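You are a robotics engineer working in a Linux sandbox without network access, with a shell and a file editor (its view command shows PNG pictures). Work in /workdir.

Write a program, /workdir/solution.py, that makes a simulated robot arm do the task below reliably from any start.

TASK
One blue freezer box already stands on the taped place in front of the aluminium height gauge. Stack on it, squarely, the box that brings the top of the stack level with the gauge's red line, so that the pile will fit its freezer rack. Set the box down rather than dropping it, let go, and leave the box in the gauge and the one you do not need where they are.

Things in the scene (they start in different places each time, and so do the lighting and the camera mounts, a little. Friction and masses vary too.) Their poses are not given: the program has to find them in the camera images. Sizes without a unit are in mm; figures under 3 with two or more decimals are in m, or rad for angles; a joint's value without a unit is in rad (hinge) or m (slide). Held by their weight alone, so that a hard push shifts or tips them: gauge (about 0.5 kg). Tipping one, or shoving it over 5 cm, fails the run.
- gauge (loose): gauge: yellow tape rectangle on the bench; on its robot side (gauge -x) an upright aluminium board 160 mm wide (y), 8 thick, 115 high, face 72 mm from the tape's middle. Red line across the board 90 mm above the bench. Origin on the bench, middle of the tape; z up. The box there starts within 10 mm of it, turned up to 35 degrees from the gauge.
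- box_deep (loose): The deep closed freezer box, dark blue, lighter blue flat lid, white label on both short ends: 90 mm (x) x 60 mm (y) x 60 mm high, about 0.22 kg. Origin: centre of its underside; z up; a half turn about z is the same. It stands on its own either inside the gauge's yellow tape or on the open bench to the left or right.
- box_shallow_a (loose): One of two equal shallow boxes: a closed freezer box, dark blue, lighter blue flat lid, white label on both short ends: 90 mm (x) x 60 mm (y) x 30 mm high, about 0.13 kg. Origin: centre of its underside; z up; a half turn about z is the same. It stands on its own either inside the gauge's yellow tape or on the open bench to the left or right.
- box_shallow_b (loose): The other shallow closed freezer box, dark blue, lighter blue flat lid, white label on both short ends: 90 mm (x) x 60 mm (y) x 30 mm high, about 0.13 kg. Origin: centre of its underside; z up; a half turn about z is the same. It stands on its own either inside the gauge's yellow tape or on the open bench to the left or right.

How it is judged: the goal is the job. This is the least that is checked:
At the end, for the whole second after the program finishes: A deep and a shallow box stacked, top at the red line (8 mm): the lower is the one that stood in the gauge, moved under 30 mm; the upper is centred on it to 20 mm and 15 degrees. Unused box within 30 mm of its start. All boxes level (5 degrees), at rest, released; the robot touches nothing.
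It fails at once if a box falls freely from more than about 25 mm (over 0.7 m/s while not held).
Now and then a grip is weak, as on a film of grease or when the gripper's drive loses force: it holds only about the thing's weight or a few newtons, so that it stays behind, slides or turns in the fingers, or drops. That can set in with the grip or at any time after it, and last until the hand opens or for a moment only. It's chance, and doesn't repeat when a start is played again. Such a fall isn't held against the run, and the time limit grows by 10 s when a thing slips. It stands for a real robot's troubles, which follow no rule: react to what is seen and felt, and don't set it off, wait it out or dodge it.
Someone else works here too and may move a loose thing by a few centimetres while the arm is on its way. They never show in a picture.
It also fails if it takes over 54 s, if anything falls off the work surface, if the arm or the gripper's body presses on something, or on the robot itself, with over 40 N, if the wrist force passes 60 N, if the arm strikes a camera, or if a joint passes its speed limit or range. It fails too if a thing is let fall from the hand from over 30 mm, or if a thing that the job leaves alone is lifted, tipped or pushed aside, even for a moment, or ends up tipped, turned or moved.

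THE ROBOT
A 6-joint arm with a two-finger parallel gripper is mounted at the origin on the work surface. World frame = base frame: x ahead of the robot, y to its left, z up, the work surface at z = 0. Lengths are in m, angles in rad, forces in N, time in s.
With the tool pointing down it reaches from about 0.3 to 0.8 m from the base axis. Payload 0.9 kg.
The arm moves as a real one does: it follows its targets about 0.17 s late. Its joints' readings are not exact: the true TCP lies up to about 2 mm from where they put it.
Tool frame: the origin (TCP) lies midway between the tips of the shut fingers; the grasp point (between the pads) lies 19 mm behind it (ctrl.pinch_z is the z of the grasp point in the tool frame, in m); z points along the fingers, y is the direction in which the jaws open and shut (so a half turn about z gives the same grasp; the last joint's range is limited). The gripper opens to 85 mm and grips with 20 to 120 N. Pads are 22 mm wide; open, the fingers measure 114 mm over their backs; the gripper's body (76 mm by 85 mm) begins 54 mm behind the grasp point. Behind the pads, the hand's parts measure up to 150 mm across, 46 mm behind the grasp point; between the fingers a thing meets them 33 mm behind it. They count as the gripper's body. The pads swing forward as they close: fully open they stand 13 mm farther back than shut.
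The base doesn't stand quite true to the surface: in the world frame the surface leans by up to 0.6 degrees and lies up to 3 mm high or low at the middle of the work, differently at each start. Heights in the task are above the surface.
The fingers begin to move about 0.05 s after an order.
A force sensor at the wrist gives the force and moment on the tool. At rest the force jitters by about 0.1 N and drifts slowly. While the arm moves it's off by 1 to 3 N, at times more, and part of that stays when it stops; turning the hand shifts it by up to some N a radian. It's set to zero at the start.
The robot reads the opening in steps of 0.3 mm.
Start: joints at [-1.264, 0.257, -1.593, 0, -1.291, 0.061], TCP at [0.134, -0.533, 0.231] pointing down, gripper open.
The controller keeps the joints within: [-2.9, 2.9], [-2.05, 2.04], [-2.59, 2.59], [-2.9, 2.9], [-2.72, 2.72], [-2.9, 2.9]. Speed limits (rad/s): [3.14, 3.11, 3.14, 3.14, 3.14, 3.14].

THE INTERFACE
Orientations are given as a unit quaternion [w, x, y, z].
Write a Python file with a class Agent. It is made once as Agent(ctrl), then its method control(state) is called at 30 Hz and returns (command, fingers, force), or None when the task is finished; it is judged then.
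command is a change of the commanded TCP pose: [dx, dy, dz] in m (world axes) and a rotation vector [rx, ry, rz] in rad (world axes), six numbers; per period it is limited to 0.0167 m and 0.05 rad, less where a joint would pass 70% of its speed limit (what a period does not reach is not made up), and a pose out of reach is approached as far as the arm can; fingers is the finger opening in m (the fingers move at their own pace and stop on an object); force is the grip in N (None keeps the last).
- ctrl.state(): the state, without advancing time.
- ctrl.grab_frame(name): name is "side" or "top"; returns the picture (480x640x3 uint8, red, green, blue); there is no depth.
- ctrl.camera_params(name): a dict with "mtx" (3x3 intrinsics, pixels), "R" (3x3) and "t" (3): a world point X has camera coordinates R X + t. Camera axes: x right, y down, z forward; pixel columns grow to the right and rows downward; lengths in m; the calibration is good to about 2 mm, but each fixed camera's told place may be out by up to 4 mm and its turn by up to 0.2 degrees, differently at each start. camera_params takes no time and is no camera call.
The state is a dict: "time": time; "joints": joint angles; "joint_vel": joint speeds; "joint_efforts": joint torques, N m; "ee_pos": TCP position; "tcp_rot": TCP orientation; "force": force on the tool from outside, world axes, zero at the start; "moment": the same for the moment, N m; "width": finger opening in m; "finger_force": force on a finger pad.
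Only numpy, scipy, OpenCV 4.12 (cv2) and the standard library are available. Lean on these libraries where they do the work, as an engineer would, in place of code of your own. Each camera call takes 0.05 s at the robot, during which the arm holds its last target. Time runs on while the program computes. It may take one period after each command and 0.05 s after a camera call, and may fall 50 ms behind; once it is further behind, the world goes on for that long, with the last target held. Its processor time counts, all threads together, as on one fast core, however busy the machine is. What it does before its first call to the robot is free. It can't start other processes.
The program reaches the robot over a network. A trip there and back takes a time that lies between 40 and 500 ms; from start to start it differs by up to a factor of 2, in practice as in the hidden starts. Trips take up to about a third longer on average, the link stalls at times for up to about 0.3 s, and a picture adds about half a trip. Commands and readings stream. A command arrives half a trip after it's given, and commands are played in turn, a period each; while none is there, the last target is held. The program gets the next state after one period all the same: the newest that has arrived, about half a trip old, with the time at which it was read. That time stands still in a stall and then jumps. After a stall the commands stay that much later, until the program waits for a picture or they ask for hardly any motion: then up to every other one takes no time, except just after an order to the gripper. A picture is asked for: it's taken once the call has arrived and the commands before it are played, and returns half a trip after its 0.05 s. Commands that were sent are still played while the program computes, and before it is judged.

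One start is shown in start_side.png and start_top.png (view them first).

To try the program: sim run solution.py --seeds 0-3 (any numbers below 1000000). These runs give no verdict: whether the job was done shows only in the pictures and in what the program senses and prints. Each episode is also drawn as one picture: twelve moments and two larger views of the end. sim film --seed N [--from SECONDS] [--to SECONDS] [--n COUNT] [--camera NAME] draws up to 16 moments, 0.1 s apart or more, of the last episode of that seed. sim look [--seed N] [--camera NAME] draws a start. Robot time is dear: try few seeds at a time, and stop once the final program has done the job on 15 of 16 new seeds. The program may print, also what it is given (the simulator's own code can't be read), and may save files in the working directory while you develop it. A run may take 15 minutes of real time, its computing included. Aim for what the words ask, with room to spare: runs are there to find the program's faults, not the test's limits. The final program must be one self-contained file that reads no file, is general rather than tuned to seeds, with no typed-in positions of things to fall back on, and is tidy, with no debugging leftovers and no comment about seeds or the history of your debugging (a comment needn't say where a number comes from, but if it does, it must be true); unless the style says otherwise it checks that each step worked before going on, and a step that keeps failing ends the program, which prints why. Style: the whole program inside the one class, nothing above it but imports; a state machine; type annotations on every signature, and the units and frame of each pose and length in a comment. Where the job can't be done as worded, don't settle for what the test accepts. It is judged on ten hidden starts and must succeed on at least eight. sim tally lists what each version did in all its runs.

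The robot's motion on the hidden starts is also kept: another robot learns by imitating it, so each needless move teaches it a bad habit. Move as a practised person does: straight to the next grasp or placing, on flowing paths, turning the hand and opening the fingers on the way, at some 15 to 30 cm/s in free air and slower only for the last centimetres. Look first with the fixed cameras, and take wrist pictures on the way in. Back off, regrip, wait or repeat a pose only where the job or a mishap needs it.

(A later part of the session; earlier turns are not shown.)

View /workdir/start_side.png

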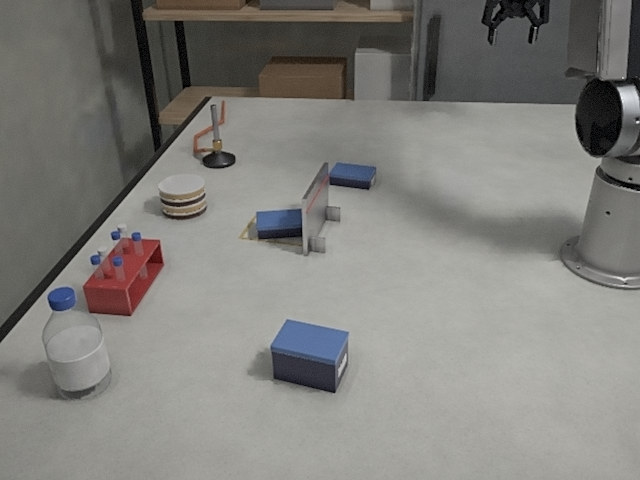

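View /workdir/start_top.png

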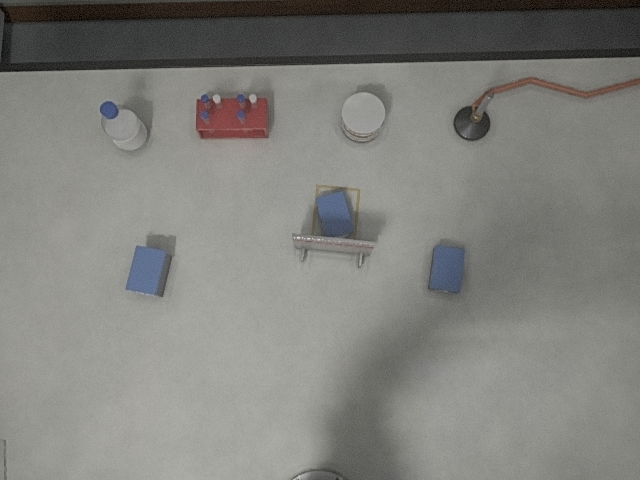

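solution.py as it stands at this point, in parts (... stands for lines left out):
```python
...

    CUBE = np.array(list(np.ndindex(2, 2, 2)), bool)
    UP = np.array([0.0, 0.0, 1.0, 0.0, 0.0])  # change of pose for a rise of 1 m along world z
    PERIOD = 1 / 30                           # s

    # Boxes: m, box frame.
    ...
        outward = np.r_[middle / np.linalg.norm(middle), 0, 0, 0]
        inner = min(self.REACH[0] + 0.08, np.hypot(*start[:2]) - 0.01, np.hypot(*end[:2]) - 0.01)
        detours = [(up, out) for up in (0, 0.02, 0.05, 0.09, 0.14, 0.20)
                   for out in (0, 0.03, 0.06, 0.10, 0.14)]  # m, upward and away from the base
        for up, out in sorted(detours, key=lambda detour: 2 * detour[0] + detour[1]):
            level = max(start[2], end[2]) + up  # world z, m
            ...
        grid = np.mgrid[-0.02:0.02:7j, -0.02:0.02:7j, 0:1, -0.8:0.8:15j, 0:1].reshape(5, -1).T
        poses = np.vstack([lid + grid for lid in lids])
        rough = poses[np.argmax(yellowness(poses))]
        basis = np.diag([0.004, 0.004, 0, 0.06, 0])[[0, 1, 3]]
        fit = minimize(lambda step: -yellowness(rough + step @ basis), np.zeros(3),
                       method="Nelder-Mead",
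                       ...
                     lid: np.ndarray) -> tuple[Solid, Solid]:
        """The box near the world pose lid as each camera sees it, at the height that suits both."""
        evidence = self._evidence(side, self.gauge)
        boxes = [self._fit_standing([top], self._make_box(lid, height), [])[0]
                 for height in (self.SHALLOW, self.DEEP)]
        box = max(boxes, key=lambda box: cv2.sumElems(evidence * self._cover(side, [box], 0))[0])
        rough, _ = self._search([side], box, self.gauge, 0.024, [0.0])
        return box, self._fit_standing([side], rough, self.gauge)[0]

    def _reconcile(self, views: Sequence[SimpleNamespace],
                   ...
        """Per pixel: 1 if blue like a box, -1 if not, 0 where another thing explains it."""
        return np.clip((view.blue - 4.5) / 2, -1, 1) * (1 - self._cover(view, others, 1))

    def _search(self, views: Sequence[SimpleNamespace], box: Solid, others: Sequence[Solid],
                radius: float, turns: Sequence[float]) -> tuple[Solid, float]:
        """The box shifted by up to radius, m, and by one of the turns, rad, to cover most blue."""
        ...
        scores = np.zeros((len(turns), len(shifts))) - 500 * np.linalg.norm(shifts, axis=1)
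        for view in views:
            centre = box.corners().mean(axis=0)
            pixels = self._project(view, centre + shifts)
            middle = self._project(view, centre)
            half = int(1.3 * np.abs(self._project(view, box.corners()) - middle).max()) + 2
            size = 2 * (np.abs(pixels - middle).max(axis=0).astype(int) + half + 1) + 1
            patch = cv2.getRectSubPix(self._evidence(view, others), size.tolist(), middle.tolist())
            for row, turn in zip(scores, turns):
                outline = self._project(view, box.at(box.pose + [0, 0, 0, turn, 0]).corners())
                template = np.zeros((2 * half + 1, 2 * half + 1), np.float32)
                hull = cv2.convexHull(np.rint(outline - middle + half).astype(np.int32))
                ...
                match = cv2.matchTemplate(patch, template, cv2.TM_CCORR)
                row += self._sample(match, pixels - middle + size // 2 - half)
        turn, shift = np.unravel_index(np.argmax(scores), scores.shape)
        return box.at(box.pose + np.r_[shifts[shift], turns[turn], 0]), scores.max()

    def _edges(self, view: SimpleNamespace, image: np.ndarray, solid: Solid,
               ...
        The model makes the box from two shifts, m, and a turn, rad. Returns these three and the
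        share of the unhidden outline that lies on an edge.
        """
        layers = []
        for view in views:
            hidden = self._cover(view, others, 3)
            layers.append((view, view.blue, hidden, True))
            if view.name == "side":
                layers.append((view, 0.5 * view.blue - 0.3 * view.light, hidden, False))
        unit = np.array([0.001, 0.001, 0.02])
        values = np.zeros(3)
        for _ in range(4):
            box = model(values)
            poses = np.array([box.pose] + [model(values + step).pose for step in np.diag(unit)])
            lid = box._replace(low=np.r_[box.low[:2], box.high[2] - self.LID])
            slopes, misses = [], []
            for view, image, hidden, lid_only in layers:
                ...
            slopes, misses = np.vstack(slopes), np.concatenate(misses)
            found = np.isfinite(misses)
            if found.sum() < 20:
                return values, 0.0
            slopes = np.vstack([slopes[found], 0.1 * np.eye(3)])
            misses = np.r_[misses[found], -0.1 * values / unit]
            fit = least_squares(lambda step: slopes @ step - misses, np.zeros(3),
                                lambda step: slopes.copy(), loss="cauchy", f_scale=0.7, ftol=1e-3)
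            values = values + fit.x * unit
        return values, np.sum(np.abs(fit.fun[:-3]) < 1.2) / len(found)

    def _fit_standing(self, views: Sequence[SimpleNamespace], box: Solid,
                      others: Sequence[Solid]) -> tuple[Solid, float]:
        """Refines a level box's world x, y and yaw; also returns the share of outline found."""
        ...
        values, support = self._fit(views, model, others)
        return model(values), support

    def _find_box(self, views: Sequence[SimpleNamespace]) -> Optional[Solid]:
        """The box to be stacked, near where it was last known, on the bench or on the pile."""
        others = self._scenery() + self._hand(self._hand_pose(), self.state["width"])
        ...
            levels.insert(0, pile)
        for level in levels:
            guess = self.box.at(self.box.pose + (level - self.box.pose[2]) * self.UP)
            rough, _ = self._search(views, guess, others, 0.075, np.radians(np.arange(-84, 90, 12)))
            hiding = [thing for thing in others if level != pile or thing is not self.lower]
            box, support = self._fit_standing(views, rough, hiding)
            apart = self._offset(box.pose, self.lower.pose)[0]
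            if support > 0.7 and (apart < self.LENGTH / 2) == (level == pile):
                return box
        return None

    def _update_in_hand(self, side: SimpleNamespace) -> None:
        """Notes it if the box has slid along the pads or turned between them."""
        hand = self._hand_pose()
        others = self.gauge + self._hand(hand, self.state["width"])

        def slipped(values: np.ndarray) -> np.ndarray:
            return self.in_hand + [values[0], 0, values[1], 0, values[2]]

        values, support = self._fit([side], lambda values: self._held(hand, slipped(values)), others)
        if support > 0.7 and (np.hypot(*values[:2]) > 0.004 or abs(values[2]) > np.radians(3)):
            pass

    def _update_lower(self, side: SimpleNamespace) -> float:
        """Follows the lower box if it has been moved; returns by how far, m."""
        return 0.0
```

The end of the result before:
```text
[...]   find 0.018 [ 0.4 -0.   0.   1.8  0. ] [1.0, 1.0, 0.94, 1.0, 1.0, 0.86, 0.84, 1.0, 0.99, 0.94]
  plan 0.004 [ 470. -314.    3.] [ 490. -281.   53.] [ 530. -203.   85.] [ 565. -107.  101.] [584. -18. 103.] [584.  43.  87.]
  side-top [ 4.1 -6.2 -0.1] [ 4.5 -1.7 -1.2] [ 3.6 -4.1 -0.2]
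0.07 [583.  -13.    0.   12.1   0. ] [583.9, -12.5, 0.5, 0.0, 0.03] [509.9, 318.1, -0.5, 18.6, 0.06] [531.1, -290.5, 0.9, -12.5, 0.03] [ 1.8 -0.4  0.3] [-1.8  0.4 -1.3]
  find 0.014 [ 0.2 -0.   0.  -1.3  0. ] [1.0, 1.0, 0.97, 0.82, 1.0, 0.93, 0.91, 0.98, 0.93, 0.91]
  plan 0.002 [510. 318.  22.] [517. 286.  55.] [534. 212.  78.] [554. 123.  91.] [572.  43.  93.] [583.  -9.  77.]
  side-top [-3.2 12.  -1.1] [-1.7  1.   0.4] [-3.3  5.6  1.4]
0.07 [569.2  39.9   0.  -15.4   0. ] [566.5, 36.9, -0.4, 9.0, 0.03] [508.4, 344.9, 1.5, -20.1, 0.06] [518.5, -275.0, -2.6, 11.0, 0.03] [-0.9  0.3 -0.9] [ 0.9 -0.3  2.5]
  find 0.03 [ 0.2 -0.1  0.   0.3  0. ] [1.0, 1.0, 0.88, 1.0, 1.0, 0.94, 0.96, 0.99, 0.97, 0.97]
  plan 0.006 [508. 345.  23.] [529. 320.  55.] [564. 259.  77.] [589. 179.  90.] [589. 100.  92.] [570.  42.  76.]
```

```bash
cd /workdir; cat > ed1.py <<'E'
import re
s=open('solution.py').read()
def rep(a,b,n=1):
    global s
    assert s.count(a)==n,(a,s.count(a)); s=s.replace(a,b)
def cut(a,b,new):
    global s
    i=s.index(a); j=s.index(b,i) if b else len(s); s=s[:i]+new+s[j:]
rep("    PERIOD = 1 / 30 ","    STANDING = np.eye(5)[[0, 1, 3]]           # a standing thing's freedoms: world x, y and yaw\n    PERIOD = 1 / 30 ")
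rep("(0, 0.03, 0.06, 0.10, 0.14)]  # m, upward and away from the base","(0, 0.03, 0.06, 0.10, 0.15, 0.22, 0.30)]  # m, up and away from the base")
rep("basis = np.diag([0.004, 0.004, 0, 0.06, 0])[[0, 1, 3]]","basis = self.STANDING * [[0.004], [0.004], [0.06]]")
rep("self._fit_standing([top], self._make_box(lid, height), [])","self._fit([top], self._make_box(lid, height), self.STANDING, [])")
rep("rough, _ = self._search([side], box, self.gauge, 0.024, [0.0])","rough = self._search([side], box, self.STANDING, self.gauge, 0.024, 0)")
rep("self._fit_standing([side], rough, self.gauge)","self._fit([side], rough, self.STANDING, self.gauge)")
cut("    def _search(","        scores = ",'''    def _search(self, views: Sequence[SimpleNamespace], box: Solid, freedoms: np.ndarray,
                others: Sequence[Solid], radius: float, swing: float) -> Solid:
        """Moves a box to where it covers most blue that the other things do not explain.

        The freedoms are changes of world pose: two shifts, tried up to radius, m, and a turn,
        tried up to swing, rad.
        """
        shifts = np.mgrid[-radius:radius:0.003, -radius:radius:0.003].reshape(2, -1).T @ freedoms[:2]
        turns = np.linspace(-swing, swing, 2 * round(swing / 0.18) + 1)[:, None] * freedoms[2]
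''')
rep("centre + shifts)","centre + shifts[:, :3])")
rep("box.pose + [0, 0, 0, turn, 0]","box.pose + turn")
rep("box.at(box.pose + np.r_[shifts[shift], turns[turn], 0]), scores.max()","box.at(box.pose + shifts[shift] + turns[turn])")
cut("    def _fit(","        layers = []",'''    def _fit(self, views: Sequence[SimpleNamespace], rough: Solid, freedoms: np.ndarray,
             others: Sequence[Solid]) -> tuple[Solid, float]:
        """Moves a box along its freedoms until its outline lies on the pictures' edges.

        Also returns the share of the outline, where the other things leave it clear, that does.
        """
''')
rep("""            box = model(values)
            poses = np.array([box.pose] + [model(values + step).pose for step in np.diag(unit)])
""","""            box = rough.at(rough.pose + values @ unit)
            poses = np.vstack([box.pose, box.pose + unit])
""")
rep("unit = np.array([0.001, 0.001, 0.02])","unit = freedoms * [[0.001], [0.001], [0.02]]  # m, m and rad")
rep("return values, 0.0","return box, 0.0")
rep("-0.1 * values / unit]","-0.1 * values]")
rep("values + fit.x * unit","values + fit.x")
rep("return values, np.sum(","return rough.at(rough.pose + values @ unit), np.sum(")
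cut("    def _fit_standing(","    def _find_box(","")
rep("rough, _ = self._search(views, guess, others, 0.075, np.radians(np.arange(-84, 90, 12)))","rough = self._search(views, guess, self.STANDING, others, 0.075, np.pi / 2)")
rep("self._fit_standing(views, rough, hiding)","self._fit(views, rough, self.STANDING, hiding)")
cut("    def _update_in_hand(",None,'''    def _update_in_hand(self, side: SimpleNamespace) -> None:
        """Notes it if the box has slid along the pads or turned between them."""
        hand = self._hand_pose()
        expected = self._held(hand, self.in_hand)
        others = [*self.gauge, self.spare, *self._hand(hand, self.state["width"])]
        freedoms = np.array([[np.cos(hand[3]), np.sin(hand[3]), 0, 0, 0], self.UP, [0, 0, 0, 0, 1]])
        rough = self._search([side], expected, freedoms, others + [self.lower], 0.036, 0.9)
        seen, support = self._fit([side], rough, freedoms, others)
        slip = seen.pose - expected.pose
        if support > 0.65 and (np.linalg.norm(slip[:3]) > 0.005 or abs(slip[4]) > np.radians(3)):
            self.in_hand = np.r_[(seen.pose - hand)[:3] @ self._axes(hand), (seen.pose - hand)[3:]]

    def _update_lower(self, side: SimpleNamespace) -> float:
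        """Follows the lower box if it has been moved; returns by how far, m."""
        hand = self._hand_pose()
        others = [*self.gauge, self.spare, self._held(hand, self.in_hand),
                  *self._hand(hand, self.state["width"])]
        rough = self._search([side], self.lower, self.STANDING, others, 0.06, 0.54)
        seen, support = self._fit([side], rough, self.STANDING, others)
        shift, turn = self._offset(seen.pose, self.lower.pose)
        if support < 0.65 or (shift < 0.005 and turn < np.radians(6)):
            return 0.0
        self.lower = seen
        self.goal = self._stack_pose()
        return shift
''')
open('solution.py','w').write(s)
E
python3 ed1.py
cat > dbg_tail.py <<'E'

import pickle, time, os
np.set_printoptions(precision=1,suppress=True,linewidth=200)
S=np.array([1e3,1e3,1e3,57.3,57.3])
Base=Agent
class Agent(Base):
    def __init__(s,c):
        super().__init__(c); s.log=[]; s.pics=[]; s.name=''; s.id=str(time.time_ns())[-9:]; print('id',s.id)
        for n in 'survey reach aim grip carry align set_down release verify recover clear_view'.split():
            def w(f=getattr(s,'_'+n),n=n):
                s.name=n; print(f"  {s.state['time']:.2f} {n}",s.target*S,'w',round(s.state['width']*1e3,1),'F',s.state['force'])
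                return (yield from f())
            setattr(s,'_'+n,w)
        class C:
            def grab_frame(_,n):
                im=c.grab_frame(n); s.pics.append((n,im,c.camera_params(n),c.state(),s.name,[b and tuple(b) for b in (s.lower,s.box,s.spare,*s.gauge)],s.in_hand,s.camera_shift)); return im
            def state(_): return c.state()
            def camera_params(_,n): return c.camera_params(n)
        s.ctrl=C()
    def _search(s,v,b,*a):
        s.g=b; return super()._search(v,b,*a)
    def _fit(s,*a):
        r=super()._fit(*a)
        if s.name!='survey': print('      fit',r[0].pose*S,'d',(r[0].pose-s.g.pose)*S,round(r[1],2))
        return r
    def tamper(s,r): return r
    def control(s,st):
        r=super().control(st)
        s.log.append((s.name,np.r_[st['time'],s.target,st['ee_pos'],st['force'],st['width'],st['finger_force'],st['moment']]))
        if r is None: pickle.dump((s.log,s.pics),open(f'data/r{s.id}.pkl','wb')); return r
        return s.tamper(r)
E
cat solution.py dbg_tail.py > dbg.py; sim run dbg.py --seeds 0-2
```

```text
seed 0: ran (13.3 s)
  peaks (forces smoothed over 0.04 s; joint_speed as a share of its limit): {'wrist_N': 36.74, 'joint_speed': 0.21}
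  printed:
    id 003700106
      0.00 survey [ 133.8 -533.2  230.8  -75.9    0.1] w 85.3 F [0. 0. 0.]
      0.63 reach [ 133.8 -533.2  230.8  -75.9    0.1] w 85.3 F [-0.1 -0.  -0.1]
      4.78 aim [521.9 340.8  78.1 -10.1   0. ] w 85.0 F [-1.5 -0.7  0.1]
          fit [522.1 340.2   3.1 -10.1   0. ] d [ 0.2 -0.6  0.   0.1  0. ] 0.93
      5.84 grip [521.9 340.8  25.1 -10.1   0. ] w 85.0 F [-0.8 -0.8 -0.3]
      6.33 carry [521.9 340.8  25.1 -10.1   0. ] w 59.5 F [-4.3 -0.7 29.2]
    6.8 s: the box bumped into something
      6.81 carry [521.9 340.7  55.8 -10.2   0. ] w 59.2 F [-0.8 -0.3 -3.5]
      8.67 align [569.3 -23.9  72.2 -15.    0. ] w 59.2 F [-0.9 -1.8 -3.2]
          fit [568.8 -23.6  51.8 -14.9  -0.8] d [-0.7  0.2  0.9  0.  -0.7] 0.77
          fit [568.8 -25.2   0.2 -14.2   0. ] d [-0.5 -1.3  0.   0.8  0. ] 0.74
      9.40 set_down [569.3 -23.9  72.2 -15.    0. ] w 59.2 F [-1.  -0.3 -2.4]
      10.36 release [569.3 -23.9  47.5 -15.    0. ] w 59.2 F [-4.2 -0.9 13. ]
      11.41 verify [569.3 -23.9 130.2 -15.    0. ] w 85.0 F [-0.6 -1.3 -1.1]
          fit [568.8 -21.9  30.2 -14.8   0. ] d [-0.4  2.   0.   0.2  0. ] 1.0
    stacked: 2.0 mm off centre, turned 0.2 degrees
    done at 11.8 s
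seed 1: ran (11.08 s)
  peaks (forces smoothed over 0.04 s; joint_speed as a share of its limit): {'wrist_N': 22.63, 'joint_speed': 0.15}
  printed:
    id 005335787
      0.00 survey [ 133.8 -533.2  230.7  -75.9    0.1] w 85.3 F [0. 0. 0.]
      0.47 reach [ 133.8 -533.2  230.7  -75.9    0.1] w 85.3 F [-0.  -0.  -0.1]
      3.08 aim [ 494.6 -282.5   45.2    1.1    0. ] w 85.0 F [ 0.3  0.7 -0.6]
          fit [ 494.4 -281.6    0.2    2.3    0. ] d [-0.2  1.   0.   1.3  0. ] 0.96
      3.93 grip [ 494.6 -282.5    3.2    1.1    0. ] w 85.0 F [-0.5  1.  -1. ]
      4.33 carry [ 494.6 -282.5    3.2    1.1    0. ] w 58.9 F [-10.8   6.9  23.3]
    4.8 s: the box bumped into something
      4.80 carry [ 494.7 -282.5   34.2    1.1    0. ] w 58.9 F [ 0.2  1.1 -1.6]
      6.59 align [548.1  58.9  82.9  11.8   0. ] w 58.9 F [-0.1  1.7 -1.1]
          fit [548.7  58.3  75.6  11.7   0.8] d [ 0.3  0.1 -5.   0.   0.9] 0.75
          fit [549.2  56.3  -0.1  14.2   0. ] d [ 1.1 -2.6  0.   2.4  0. ] 0.71
      7.19 set_down [548.1  58.9  82.9  11.8   0. ] w 58.9 F [ 0.   1.  -0.9]
      8.40 release [547.7  58.8  59.5  11.8  -0.9] w 58.9 F [0.2 1.3 3.7]
      9.33 verify [547.7  58.8 129.9  11.8  -0.9] w 85.0 F [0.1 0.8 0.4]
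          fit [547.1  66.4  59.9  12.3   0. ] d [-1.   7.5  0.   0.6  0. ] 0.89
    stacked: 7.6 mm off centre, turned 0.6 degrees
    done at 9.6 s
seed 2: ran (13.5 s)
  peaks (forces smoothed over 0.04 s; joint_speed as a share of its limit): {'wrist_N': 37.72, 'joint_speed': 0.27}
  printed:
    id 004554826
      0.00 survey [ 133.8 -533.2  230.7  -75.9    0.1] w 85.3 F [0. 0. 0.]
      0.60 reach [ 133.8 -533.2  230.7  -75.9    0.1] w 85.3 F [ 0.1 -0.1 -0.1]
      4.57 aim [496.  321.8  76.8 -26.9   0. ] w 85.0 F [ 0.9  1.  -0.3]
          fit [496.2 320.8   1.8 -27.7   0. ] d [ 0.3 -1.   0.  -0.8  0. ] 0.97
      5.65 grip [496.  321.8  23.8 -26.9   0. ] w 85.0 F [-0.2  0.4 -0.3]
      6.14 carry [496.  321.8  23.8 -26.9   0. ] w 59.2 F [-2.5 -1.1 15.9]
    7.1 s: the box bumped into something
      7.09 carry [524.2 275.1  92.5 -22.    0. ] w 59.2 F [ 0.2 -0.2 -2.1]
      8.78 align [533.4 -21.3  70.9   3.6   0. ] w 59.2 F [-0.1 -0.9 -1.7]
          fit [535.6 -21.3  53.3   3.6  -0.3] d [ 1.5  0.1  2.6  0.  -0.1] 0.71
          fit [533.2 -23.8  -1.1   2.9   0. ] d [-0.2 -2.5  0.  -0.6  0. ] 0.66
      9.62 set_down [533.4 -21.3  70.9   3.6   0. ] w 59.2 F [-0.1  0.2 -1.6]
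      10.57 release [533.4 -21.3  46.6   3.6   0. ] w 59.2 F [-1.6  0.4  4.5]
      11.62 verify [533.4 -21.3 128.9   3.6   0. ] w 85.0 F [ 0.4  0.5 -0.8]
          fit [535.5 -21.4  28.9   3.1   0. ] d [ 2.1 -0.1  0.  -0.5  0. ] 0.98
    stacked: 2.1 mm off centre, turned 0.5 degrees
    done at 12.0 s
seed 0 drawn, picture: /workdir/pics/film_19_0.png
seed 1 drawn, picture: /workdir/pics/film_19_1.png
seed 2 drawn, picture: /workdir/pics/film_19_2.png
3 run
```

View /workdir/pics/film_19_1.png

```bash
cd /workdir; cat > lg.py <<'E'
import pickle,sys,numpy as np
np.set_printoptions(precision=1,suppress=True,linewidth=200)
log,_=pickle.load(open(f'data/r{sys.argv[1]}.pkl','rb'))
for n,r in log:
    if float(sys.argv[2])<=r[0]<=float(sys.argv[3]): print(f'{r[0]:.2f} {n:8}',r[1:4]*1e3,r[6:9]*1e3,r[9:12],round(r[12]*1e3,1),round(r[13],1))
E
cat > ov.py <<'E'
import pickle,sys,numpy as np,cv2
from solution import Agent
from scipy.spatial.transform import Rotation
out=[]
for i in sys.argv[1:]:
    _,pics=pickle.load(open(f'data/r{i}.pkl','rb'))
    for n,im,c,st,name,sol,ih,sh in pics[2:]:
        p=c['mtx']@(c['R']@(st['ee_pos']*[1,1,0]+[0,0,.06])+c['t']);u=p[:2]/p[2]
        cr=cv2.resize(cv2.getRectSubPix(im,(150,130),u.round().tolist())[...,::-1] if name!='clear_view' else im[...,::-1],(600,520),interpolation=cv2.INTER_CUBIC)
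        cv2.putText(cr,f"{i} {name} {st['time']:.1f}",(5,20),0,.6,(0,0,255),2); out.append(cr)
while len(out)%3: out.append(out[0]*0)
cv2.imwrite('pics/ov.png',np.vstack([np.hstack(out[i:i+3]) for i in range(0,len(out),3)]))
E
python3 ov.py 003700106 005335787 004554826; python3 lg.py 003700106 5.6 6.9;python3 lg.py 003700106 9.9 11; python3 lg.py 005335787 3.8 4.8;  python3 lg.py 005335787 7.8 8.9
```

View /workdir/pics/ov.png

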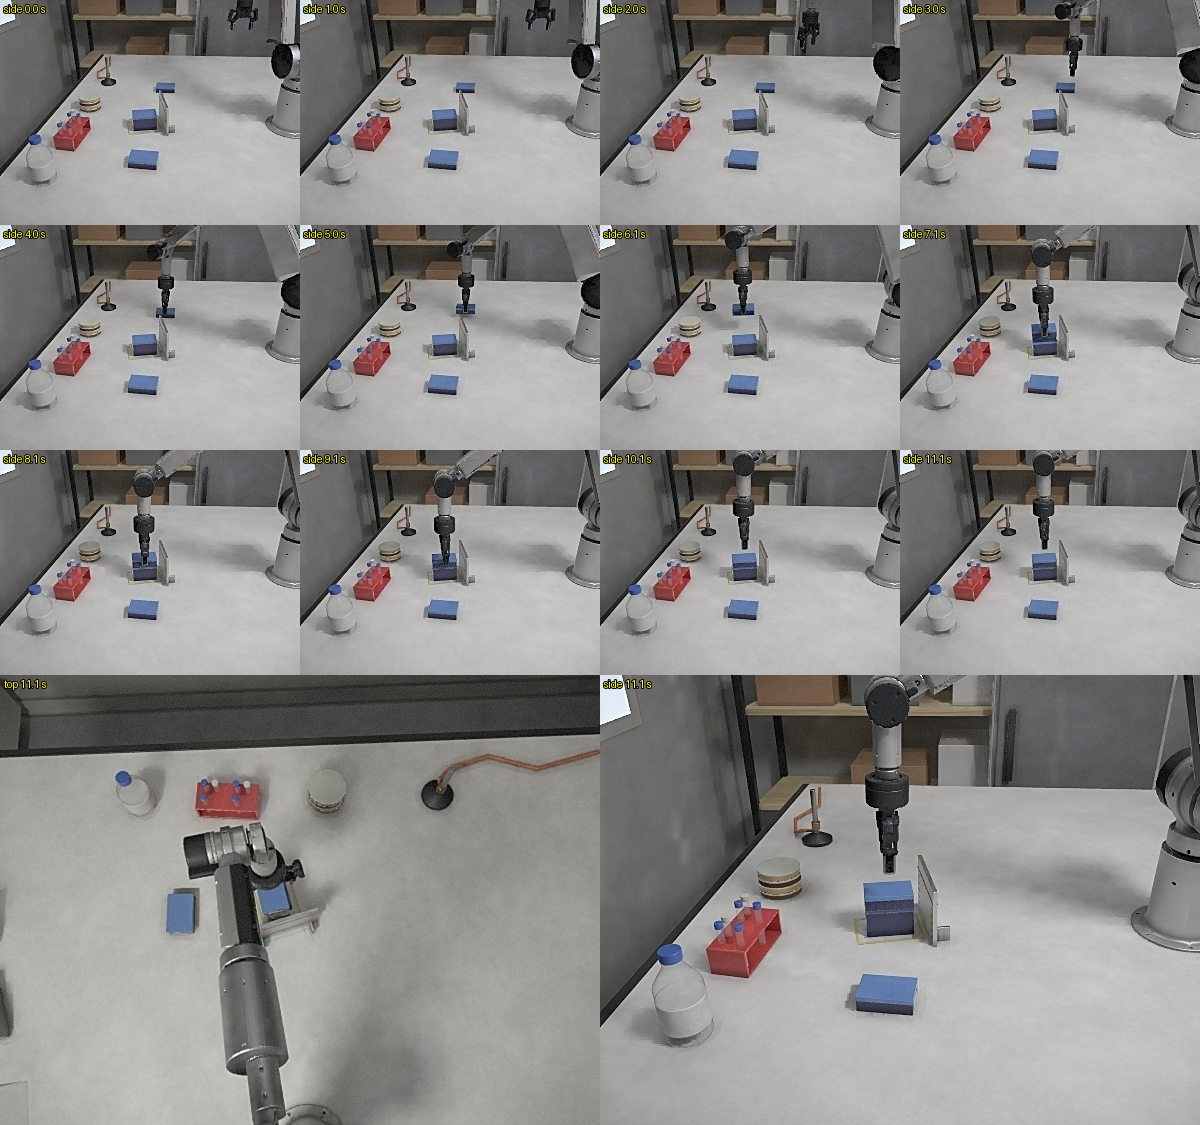

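```text
5.62 aim      [521.9 340.8  31.9] [523.8 341.6  73.9] [-1.4 -0.1  0.5] 85.0 0.0
5.67 aim      [521.9 340.8  29.1] [524.3 342.   69.7] [-0.5 -0.2  0.8] 85.0 0.0
5.70 aim      [521.9 340.8  27. ] [524.2 341.9  67.4] [-1.  -0.5  0.6] 85.0 0.0
5.72 aim      [521.9 340.8  26. ] [523.9 341.8  64.9] [-0.6 -0.9  0.8] 85.0 0.0
5.77 aim      [521.9 340.8  25.3] [523.5 341.5  60.7] [-0.7 -0.8  0.1] 85.0 0.0
5.80 aim      [521.9 340.8  25.1] [523.1 341.3  57.2] [-0.9 -0.5  0.1] 85.0 0.0
5.84 grip     [521.9 340.8  25.1] [522.8 341.   53. ] [-0.8 -0.8 -0.3] 85.0 0.0
5.88 grip     [521.9 340.8  25.1] [522.6 340.9  49.8] [-0.9 -0.9  0.5] 85.0 0.0
5.89 grip     [521.9 340.8  25.1] [522.6 340.9  48.1] [-1.2 -1.1  0.5] 85.0 0.0
5.93 grip     [521.9 340.8  25.1] [522.5 340.8  44. ] [-0.5 -0.1  0.5] 85.0 0.0
5.97 grip     [521.9 340.8  25.1] [522.4 340.8  40. ] [-0.9 -0.7  0.4] 85.0 0.0
5.99 grip     [521.9 340.8  25.1] [522.3 340.7  38.4] [-0.5  0.1  0.1] 85.0 0.0
6.03 grip     [521.9 340.8  25.1] [522.1 340.6  34.6] [-1.  -0.4 -0.1] 85.0 0.0
6.07 grip     [521.9 340.8  25.1] [522.  340.5  32. ] [-1.1 -0.  -0.1] 85.0 0.0
6.11 grip     [521.9 340.8  25.1] [521.8 340.4  29.4] [-1.1 -0.3 -0.3] 85.0 0.0
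6.13 grip     [521.9 340.8  25.1] [521.7 340.3  28.3] [-1.4 -0.5 -0.6] 82.6 0.0
6.17 grip     [521.9 340.8  25.1] [521.7 340.3  27.1] [-1.3 -0.5  0. ] 77.1 0.0
6.20 grip     [521.9 340.8  25.1] [521.7 340.3  26.6] [-1.1 -0.4 -0.1] 74.0 0.0
6.24 grip     [521.9 340.8  25.1] [521.9 340.4  26.3] [-1.3 -0.3 -0.1] 68.2 0.0
6.28 grip     [521.9 340.8  25.1] [522.  340.5  26.2] [-1.1  0.2  1.6] 63.5 1.7
6.30 grip     [521.9 340.8  25.1] [522.1 340.4  26.2] [-2.4 -1.4  8.2] 59.7 6.3
6.33 carry    [521.9 340.7  25.8] [522.4 340.6  26.4] [-4.3 -0.7 29.2] 59.4 57.5
6.36 carry    [521.9 340.7  26.4] [522.4 340.6  26.4] [-2.1 -0.9 13.4] 59.2 55.2
6.39 carry    [521.9 340.7  27.4] [522.4 340.6  26.4] [-2.3 -1.2 14.6] 59.2 55.1
6.44 carry    [521.9 340.7  29.3] [522.4 340.6  26.4] [-2.4 -1.  14.4] 59.2 55.1
6.47 carry    [521.9 340.7  32. ] [522.4 340.6  26.4] [-2.4 -0.9 14.5] 59.2 55.1
6.50 carry    [521.9 340.7  35.5] [522.4 340.6  26.4] [-2.2 -0.9 14.4] 59.2 55.1
6.53 carry    [521.9 340.7  39.8] [522.4 340.6  26.4] [-2.3 -1.1 14.5] 59.2 55.1
6.56 carry    [521.9 340.7  44.4] [522.4 340.6  26.4] [-2.3 -1.2 14.3] 59.2 55.1
6.60 carry    [521.9 340.7  48.2] [522.4 340.6  26.4] [-2.3 -1.1 14.4] 59.2 55.1
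6.63 carry    [521.9 340.7  51.3] [522.4 340.6  26.4] [-2.3 -1.  14.4] 59.2 55.1
6.67 carry    [521.9 340.7  53.5] [522.4 340.6  26.4] [-2.3 -1.1 14.5] 59.2 55.1
6.71 carry    [521.9 340.7  55. ] [522.4 340.6  26.4] [-2.4 -1.  14.3] 59.2 55.1
6.74 carry    [521.9 340.7  55.6] [522.4 340.7  26.4] [-2.3 -1.  14.4] 59.2 55.1
6.78 carry    [521.9 340.7  55.8] [522.4 340.6  26.5] [ 0.  -0.1  5.1] 59.2 54.3
6.81 carry    [521.9 340.7  56.5] [522.1 340.4  26.6] [-0.8 -0.3 -3.5] 59.2 54.2
6.84 carry    [522.  340.6  57.4] [521.3 339.8  27.4] [-0.8 -0.3 -3.2] 59.2 54.2
6.88 carry    [522.3 340.3  59.3] [520.3 339.1  29. ] [-0.9 -0.6 -2.9] 59.2 54.2
6.90 carry    [522.9 339.4  61.7] [519.7 338.7  30.8] [-1.7 -0.6 -2.5] 59.2 54.2
9.93 set_down [569.3 -23.9  53.1] [570.8 -24.1  67.7] [-1.3  0.  -2.5] 59.2 54.1
9.97 set_down [569.3 -23.9  52.7] [570.5 -24.1  65.4] [-1.8 -0.1 -3.1] 59.2 54.1
10.00 set_down [569.3 -23.9  52.2] [570.1 -24.1  63.2] [-1.1  0.2 -3.1] 59.2 54.1
10.04 set_down [569.3 -23.9  51.7] [569.6 -24.1  60.9] [-1.3  0.1 -3. ] 59.2 54.1
10.06 set_down [569.3 -23.9  51.3] [569.5 -24.1  60.2] [-1.   0.3 -2.8] 59.2 54.1
10.09 set_down [569.3 -23.9  50.8] [569.4 -24.1  58.9] [-1.  -0.2 -2.7] 59.2 54.1
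10.14 set_down [569.3 -23.9  50.3] [569.3 -24.1  57.5] [-1.   0.  -2.8] 59.2 54.1
10.17 set_down [569.3 -23.9  49.9] [569.4 -24.1  57. ] [-1.2  0.  -2.6] 59.2 54.1
10.21 set_down [569.3 -23.9  49.4] [569.4 -24.1  56.3] [-1.3 -0.2 -2.6] 59.2 54.1
10.23 set_down [569.3 -23.9  48.9] [569.5 -24.1  55.9] [-1.3 -0.2 -2.5] 59.2 54.1
10.28 set_down [569.3 -23.9  48.5] [569.5 -24.1  55.2] [-1.2 -0.6 -2.4] 59.2 54.1
10.30 set_down [569.3 -23.9  48. ] [569.5 -24.1  54.8] [-1.  -0.5 -2.3] 59.2 54.1
10.33 set_down [569.3 -23.9  47.5] [569.5 -24.1  54.3] [-0.7 -0.6  0.8] 59.2 54.5
10.36 release  [569.3 -23.9  54.3] [569.6 -24.2  54.3] [-4.2 -0.9 13. ] 59.2 55.7
10.39 release  [569.3 -23.9  54.3] [569.6 -24.2  54.3] [-4.9  0.1 15.6] 59.2 56.1
10.44 release  [569.3 -23.9  54.3] [569.6 -24.2  54.3] [-5.   0.2 15.9] 59.2 56.1
10.47 release  [569.3 -23.9  54.3] [569.6 -24.2  54.2] [-6.2  0.4 19.2] 59.2 56.3
10.51 release  [569.3 -23.9  54.3] [569.6 -24.2  54.2] [-7.9  0.6 25.4] 59.2 56.9
10.53 release  [569.3 -23.9  54.3] [569.6 -24.2  54.2] [-8.4  0.8 27.7] 59.2 57.2
10.57 release  [569.3 -23.9  54.3] [569.6 -24.2  54.2] [-10.3   1.   32.3] 59.2 57.7
10.59 release  [569.3 -23.9  54.3] [569.6 -24.2  54.2] [-10.5   1.2  34.1] 59.2 57.9
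10.64 release  [569.3 -23.9  54.3] [569.6 -24.2  54.2] [-11.7   1.2  37.9] 59.2 58.4
10.65 release  [569.3 -23.9  54.3] [569.7 -24.2  54. ] [-0.8 -0.2 16.6] 59.7 17.0
10.71 release  [569.3 -23.9  54.3] [570.6 -24.2  52.9] [-1.4 -0.6 -1. ] 67.6 0.0
10.73 release  [569.3 -23.9  55.1] [570.6 -24.1  52.9] [-0.7 -0.2  0.3] 71.0 0.0
10.77 release  [569.3 -23.9  56. ] [570.6 -24.1  52.9] [-1.3 -0.2 -0. ] 75.4 0.0
10.80 release  [569.3 -23.9  57.8] [570.4 -24.2  52.9] [-1.2 -0.5  0.2] 79.8 0.0
10.83 release  [569.3 -23.9  60.5] [570.  -24.1  52.9] [-1.2 -0.5  0.4] 83.8 0.0
10.86 release  [569.3 -23.9  64. ] [569.7 -24.2  52.9] [-1.3 -0.4  0.1] 84.7 0.0
10.88 release  [569.3 -23.9  68.3] [569.4 -24.2  52.9] [-1.2 -0.3  0.4] 85.0 0.0
10.93 release  [569.3 -23.9  73.3] [569.1 -24.2  52.9] [-1.  -0.5 -0.1] 85.0 0.0
10.97 release  [569.3 -23.9  79.1] [568.9 -24.2  52.9] [-1.  -0.5  0. ] 85.0 0.0
11.00 release  [569.3 -23.9  85.8] [568.8 -24.2  52.9] [-0.9 -0.3 -0.2] 85.0 0.0
3.80 aim      [ 494.6 -282.5    6.5] [ 496.4 -284.2   39.6] [0.7 0.9 0.4] 85.0 0.0
3.83 aim      [ 494.6 -282.5    4.7] [ 496.9 -284.4   37.1] [0.4 0.9 0.1] 85.0 0.0
3.87 aim      [ 494.6 -282.5    3.8] [ 497.2 -284.5   34.2] [ 0.3  0.9 -0.1] 85.0 0.0
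3.89 aim      [ 494.6 -282.5    3.2] [ 497.2 -284.4   31.7] [0.2 0.7 0.2] 85.0 0.0
3.93 grip     [ 494.6 -282.5    3.2] [ 496.8 -284.2   27.4] [-0.5  1.  -1. ] 85.0 0.0
3.96 grip     [ 494.6 -282.5    3.2] [ 496.5 -284.    24.7] [-0.3  1.  -0.9] 85.0 0.0
4.00 grip     [ 494.6 -282.5    3.2] [ 496.  -283.6   20.2] [ 0.   1.2 -0.5] 85.0 0.0
4.03 grip     [ 494.6 -282.5    3.2] [ 495.7 -283.4   16.7] [ 0.2  1.5 -0.5] 85.0 0.0
4.07 grip     [ 494.6 -282.5    3.2] [ 495.4 -283.3   13.5] [ 0.5  1.5 -0.2] 85.0 0.0
4.09 grip     [ 494.6 -282.5    3.2] [ 495.1 -283.1   11.4] [ 0.3  1.  -0.6] 85.0 0.0
4.13 grip     [ 494.6 -282.5    3.2] [ 494.8 -283.     8.5] [ 0.4  1.1 -0.4] 85.0 0.0
4.17 grip     [ 494.6 -282.5    3.2] [ 494.7 -282.9    6.9] [ 0.1  1.  -0.6] 81.5 0.0
4.20 grip     [ 494.6 -282.5    3.2] [ 494.6 -282.8    5.7] [ 0.2  0.8 -0.3] 77.1 0.0
4.23 grip     [ 494.6 -282.5    3.2] [ 494.6 -282.9    5. ] [-0.5 -0.9  2. ] 72.8 1.8
4.25 grip     [ 494.6 -282.5    3.2] [ 494.7 -282.9    4.8] [-0.2 -1.1  0.6] 70.5 0.4
4.30 grip     [ 494.6 -282.5    3.2] [ 495.  -283.     4.6] [0.3 0.6 0.5] 63.5 0.3
4.33 carry    [ 494.7 -282.5    4.2] [ 495.2 -283.1    4.8] [-10.8   6.9  23.3] 58.9 50.9
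4.37 carry    [ 494.7 -282.5    4.7] [ 495.4 -283.2    4.8] [-0.7  0.8 20.6] 58.9 55.0
4.40 carry    [ 494.7 -282.5    5.7] [ 495.4 -283.2    4.8] [-1.   1.2 22.7] 58.9 55.3
4.43 carry    [ 494.7 -282.5    7.7] [ 495.4 -283.2    4.8] [-0.9  1.1 22.3] 58.9 55.3
4.47 carry    [ 494.7 -282.5   10.4] [ 495.4 -283.2    4.8] [-1.   1.2 22.3] 58.9 55.3
4.49 carry    [ 494.7 -282.5   13.9] [ 495.4 -283.2    4.8] [-1.   1.2 22.3] 58.9 55.3
4.53 carry    [ 494.7 -282.5   18.2] [ 495.4 -283.2    4.8] [-1.   1.2 22.3] 58.9 55.3
4.57 carry    [ 494.7 -282.5   22.7] [ 495.4 -283.2    4.8] [-1.   1.2 22.3] 58.9 55.3
4.60 carry    [ 494.7 -282.5   26.5] [ 495.4 -283.2    4.8] [-0.9  1.2 22.2] 58.9 55.3
4.62 carry    [ 494.7 -282.5   29.6] [ 495.4 -283.2    4.8] [-1.   1.1 22.3] 58.9 55.3
4.67 carry    [ 494.7 -282.5   31.9] [ 495.4 -283.2    4.9] [ 0.4 -0.  14.7] 58.9 54.5
4.70 carry    [ 494.7 -282.5   33.4] [ 495.4 -283.2    4.9] [0.9 0.1 1.2] 58.9 53.1
4.73 carry    [ 494.7 -282.5   33.9] [ 495.  -283.     5.3] [ 0.7  0.7 -1.3] 58.9 53.7
4.76 carry    [ 494.7 -282.5   34.2] [ 494.4 -282.6    6. ] [ 0.5  0.7 -2. ] 58.9 53.7
4.80 carry    [ 494.7 -282.5   34.9] [ 493.3 -282.1    8.3] [ 0.2  1.1 -1.6] 58.9 53.7
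7.80 set_down [547.7  58.8  67.4] [548.7  58.7  75.8] [ 0.   1.  -0.2] 58.9 53.7
7.83 set_down [547.7  58.8  66.9] [548.7  58.7  75. ] [-0.1  1.3 -0.5] 58.9 53.7
7.86 set_down [547.7  58.8  66.5] [548.7  58.7  74.4] [ 0.1  1.1 -1. ] 58.9 53.7
7.90 set_down [547.7  58.8  66. ] [548.5  58.7  73.3] [ 0.1  1.  -0.8] 58.9 53.7
7.93 set_down [547.7  58.8  65.5] [548.4  58.6  72.5] [ 0.2  0.9 -0.7] 58.9 53.7
7.97 set_down [547.7  58.8  65.1] [548.3  58.6  71.6] [ 0.5  1.1 -0.8] 58.9 53.7
8.00 set_down [547.7  58.8  64.6] [548.2  58.6  70.9] [ 0.1  1.2 -0.7] 58.9 53.7
8.03 set_down [547.7  58.8  64.1] [548.1  58.6  70.2] [ 0.   1.2 -1. ] 58.9 53.7
8.07 set_down [547.7  58.8  63.7] [548.   58.6  69.5] [-0.1  1.5 -1. ] 58.9 53.7
8.10 set_down [547.7  58.8  63.2] [548.   58.6  68.9] [-0.   1.1 -0.7] 58.9 53.7
8.13 set_down [547.7  58.8  62.7] [548.   58.6  68.4] [ 0.3  1.2 -0.9] 58.9 53.7
8.17 set_down [547.7  58.8  62.3] [547.9  58.6  67.9] [ 0.3  1.1 -0.9] 58.9 53.7
8.20 set_down [547.7  58.8  61.8] [547.9  58.6  67.4] [ 0.3  1.4 -1.1] 58.9 53.7
8.22 set_down [547.7  58.8  61.3] [547.9  58.6  67. ] [ 0.   1.1 -0.9] 58.9 53.7
8.27 set_down [547.7  58.8  60.9] [547.9  58.6  66.4] [ 0.   1.1 -1. ] 58.9 53.7
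8.30 set_down [547.7  58.8  60.4] [547.9  58.6  65.9] [-0.   1.2 -0.7] 58.9 53.7
8.33 set_down [547.7  58.8  59.9] [547.9  58.6  65.4] [ 0.1  1.  -0.8] 58.9 53.7
8.37 set_down [547.7  58.8  59.5] [547.9  58.6  64.9] [-0.1  1.  -0.7] 58.9 53.7
8.40 release  [547.7  58.8  64.5] [547.9  58.6  64.5] [0.2 1.3 3.7] 58.9 54.1
8.43 release  [547.7  58.8  64.5] [548.   58.6  64.3] [-0.1  1.8  7.1] 58.9 54.5
8.46 release  [547.7  58.8  64.5] [548.1  58.6  64.2] [-0.6  1.8  9.5] 58.9 54.8
8.50 release  [547.7  58.8  64.5] [548.2  58.6  64.1] [-2.   2.2 15.9] 58.9 55.5
8.53 release  [547.7  58.8  64.5] [548.1  58.6  64.1] [-3.   2.1 19.2] 58.9 55.9
8.57 release  [547.7  58.8  64.5] [548.2  58.6  64.1] [-4.7  2.1 22.4] 58.9 56.2
8.60 release  [547.7  58.8  64.5] [548.2  58.6  64.1] [-5.4  2.2 24.9] 58.9 56.5
8.63 release  [547.7  58.8  64.5] [548.4  58.6  63.6] [-0.3  1.  -0.4] 62.4 0.0
8.67 release  [547.7  58.8  64.5] [548.5  58.7  63.3] [-0.5  1.  -0.7] 67.0 0.0
8.70 release  [547.7  58.8  65.3] [548.4  58.7  63.3] [0.3 1.1 0.2] 71.6 0.0
8.73 release  [547.7  58.8  66.2] [548.5  58.7  63.3] [0.4 1.1 0.1] 76.3 0.0
8.77 release  [547.7  58.8  68.1] [548.4  58.7  63.3] [ 0.1  1.  -0. ] 80.6 0.0
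8.80 release  [547.7  58.8  70.8] [548.3  58.6  63.3] [0.2 1.  0.2] 84.4 0.0
8.83 release  [547.7  58.8  74.3] [548.   58.6  63.3] [0.1 0.9 0.2] 85.0 0.0
8.87 release  [547.7  58.8  78.6] [547.8  58.5  63.3] [-0.1  0.9  0.2] 85.0 0.0
8.90 release  [547.7  58.8  83.6] [547.6  58.5  63.3] [0.1 1.  0.1] 85.0 0.0
```

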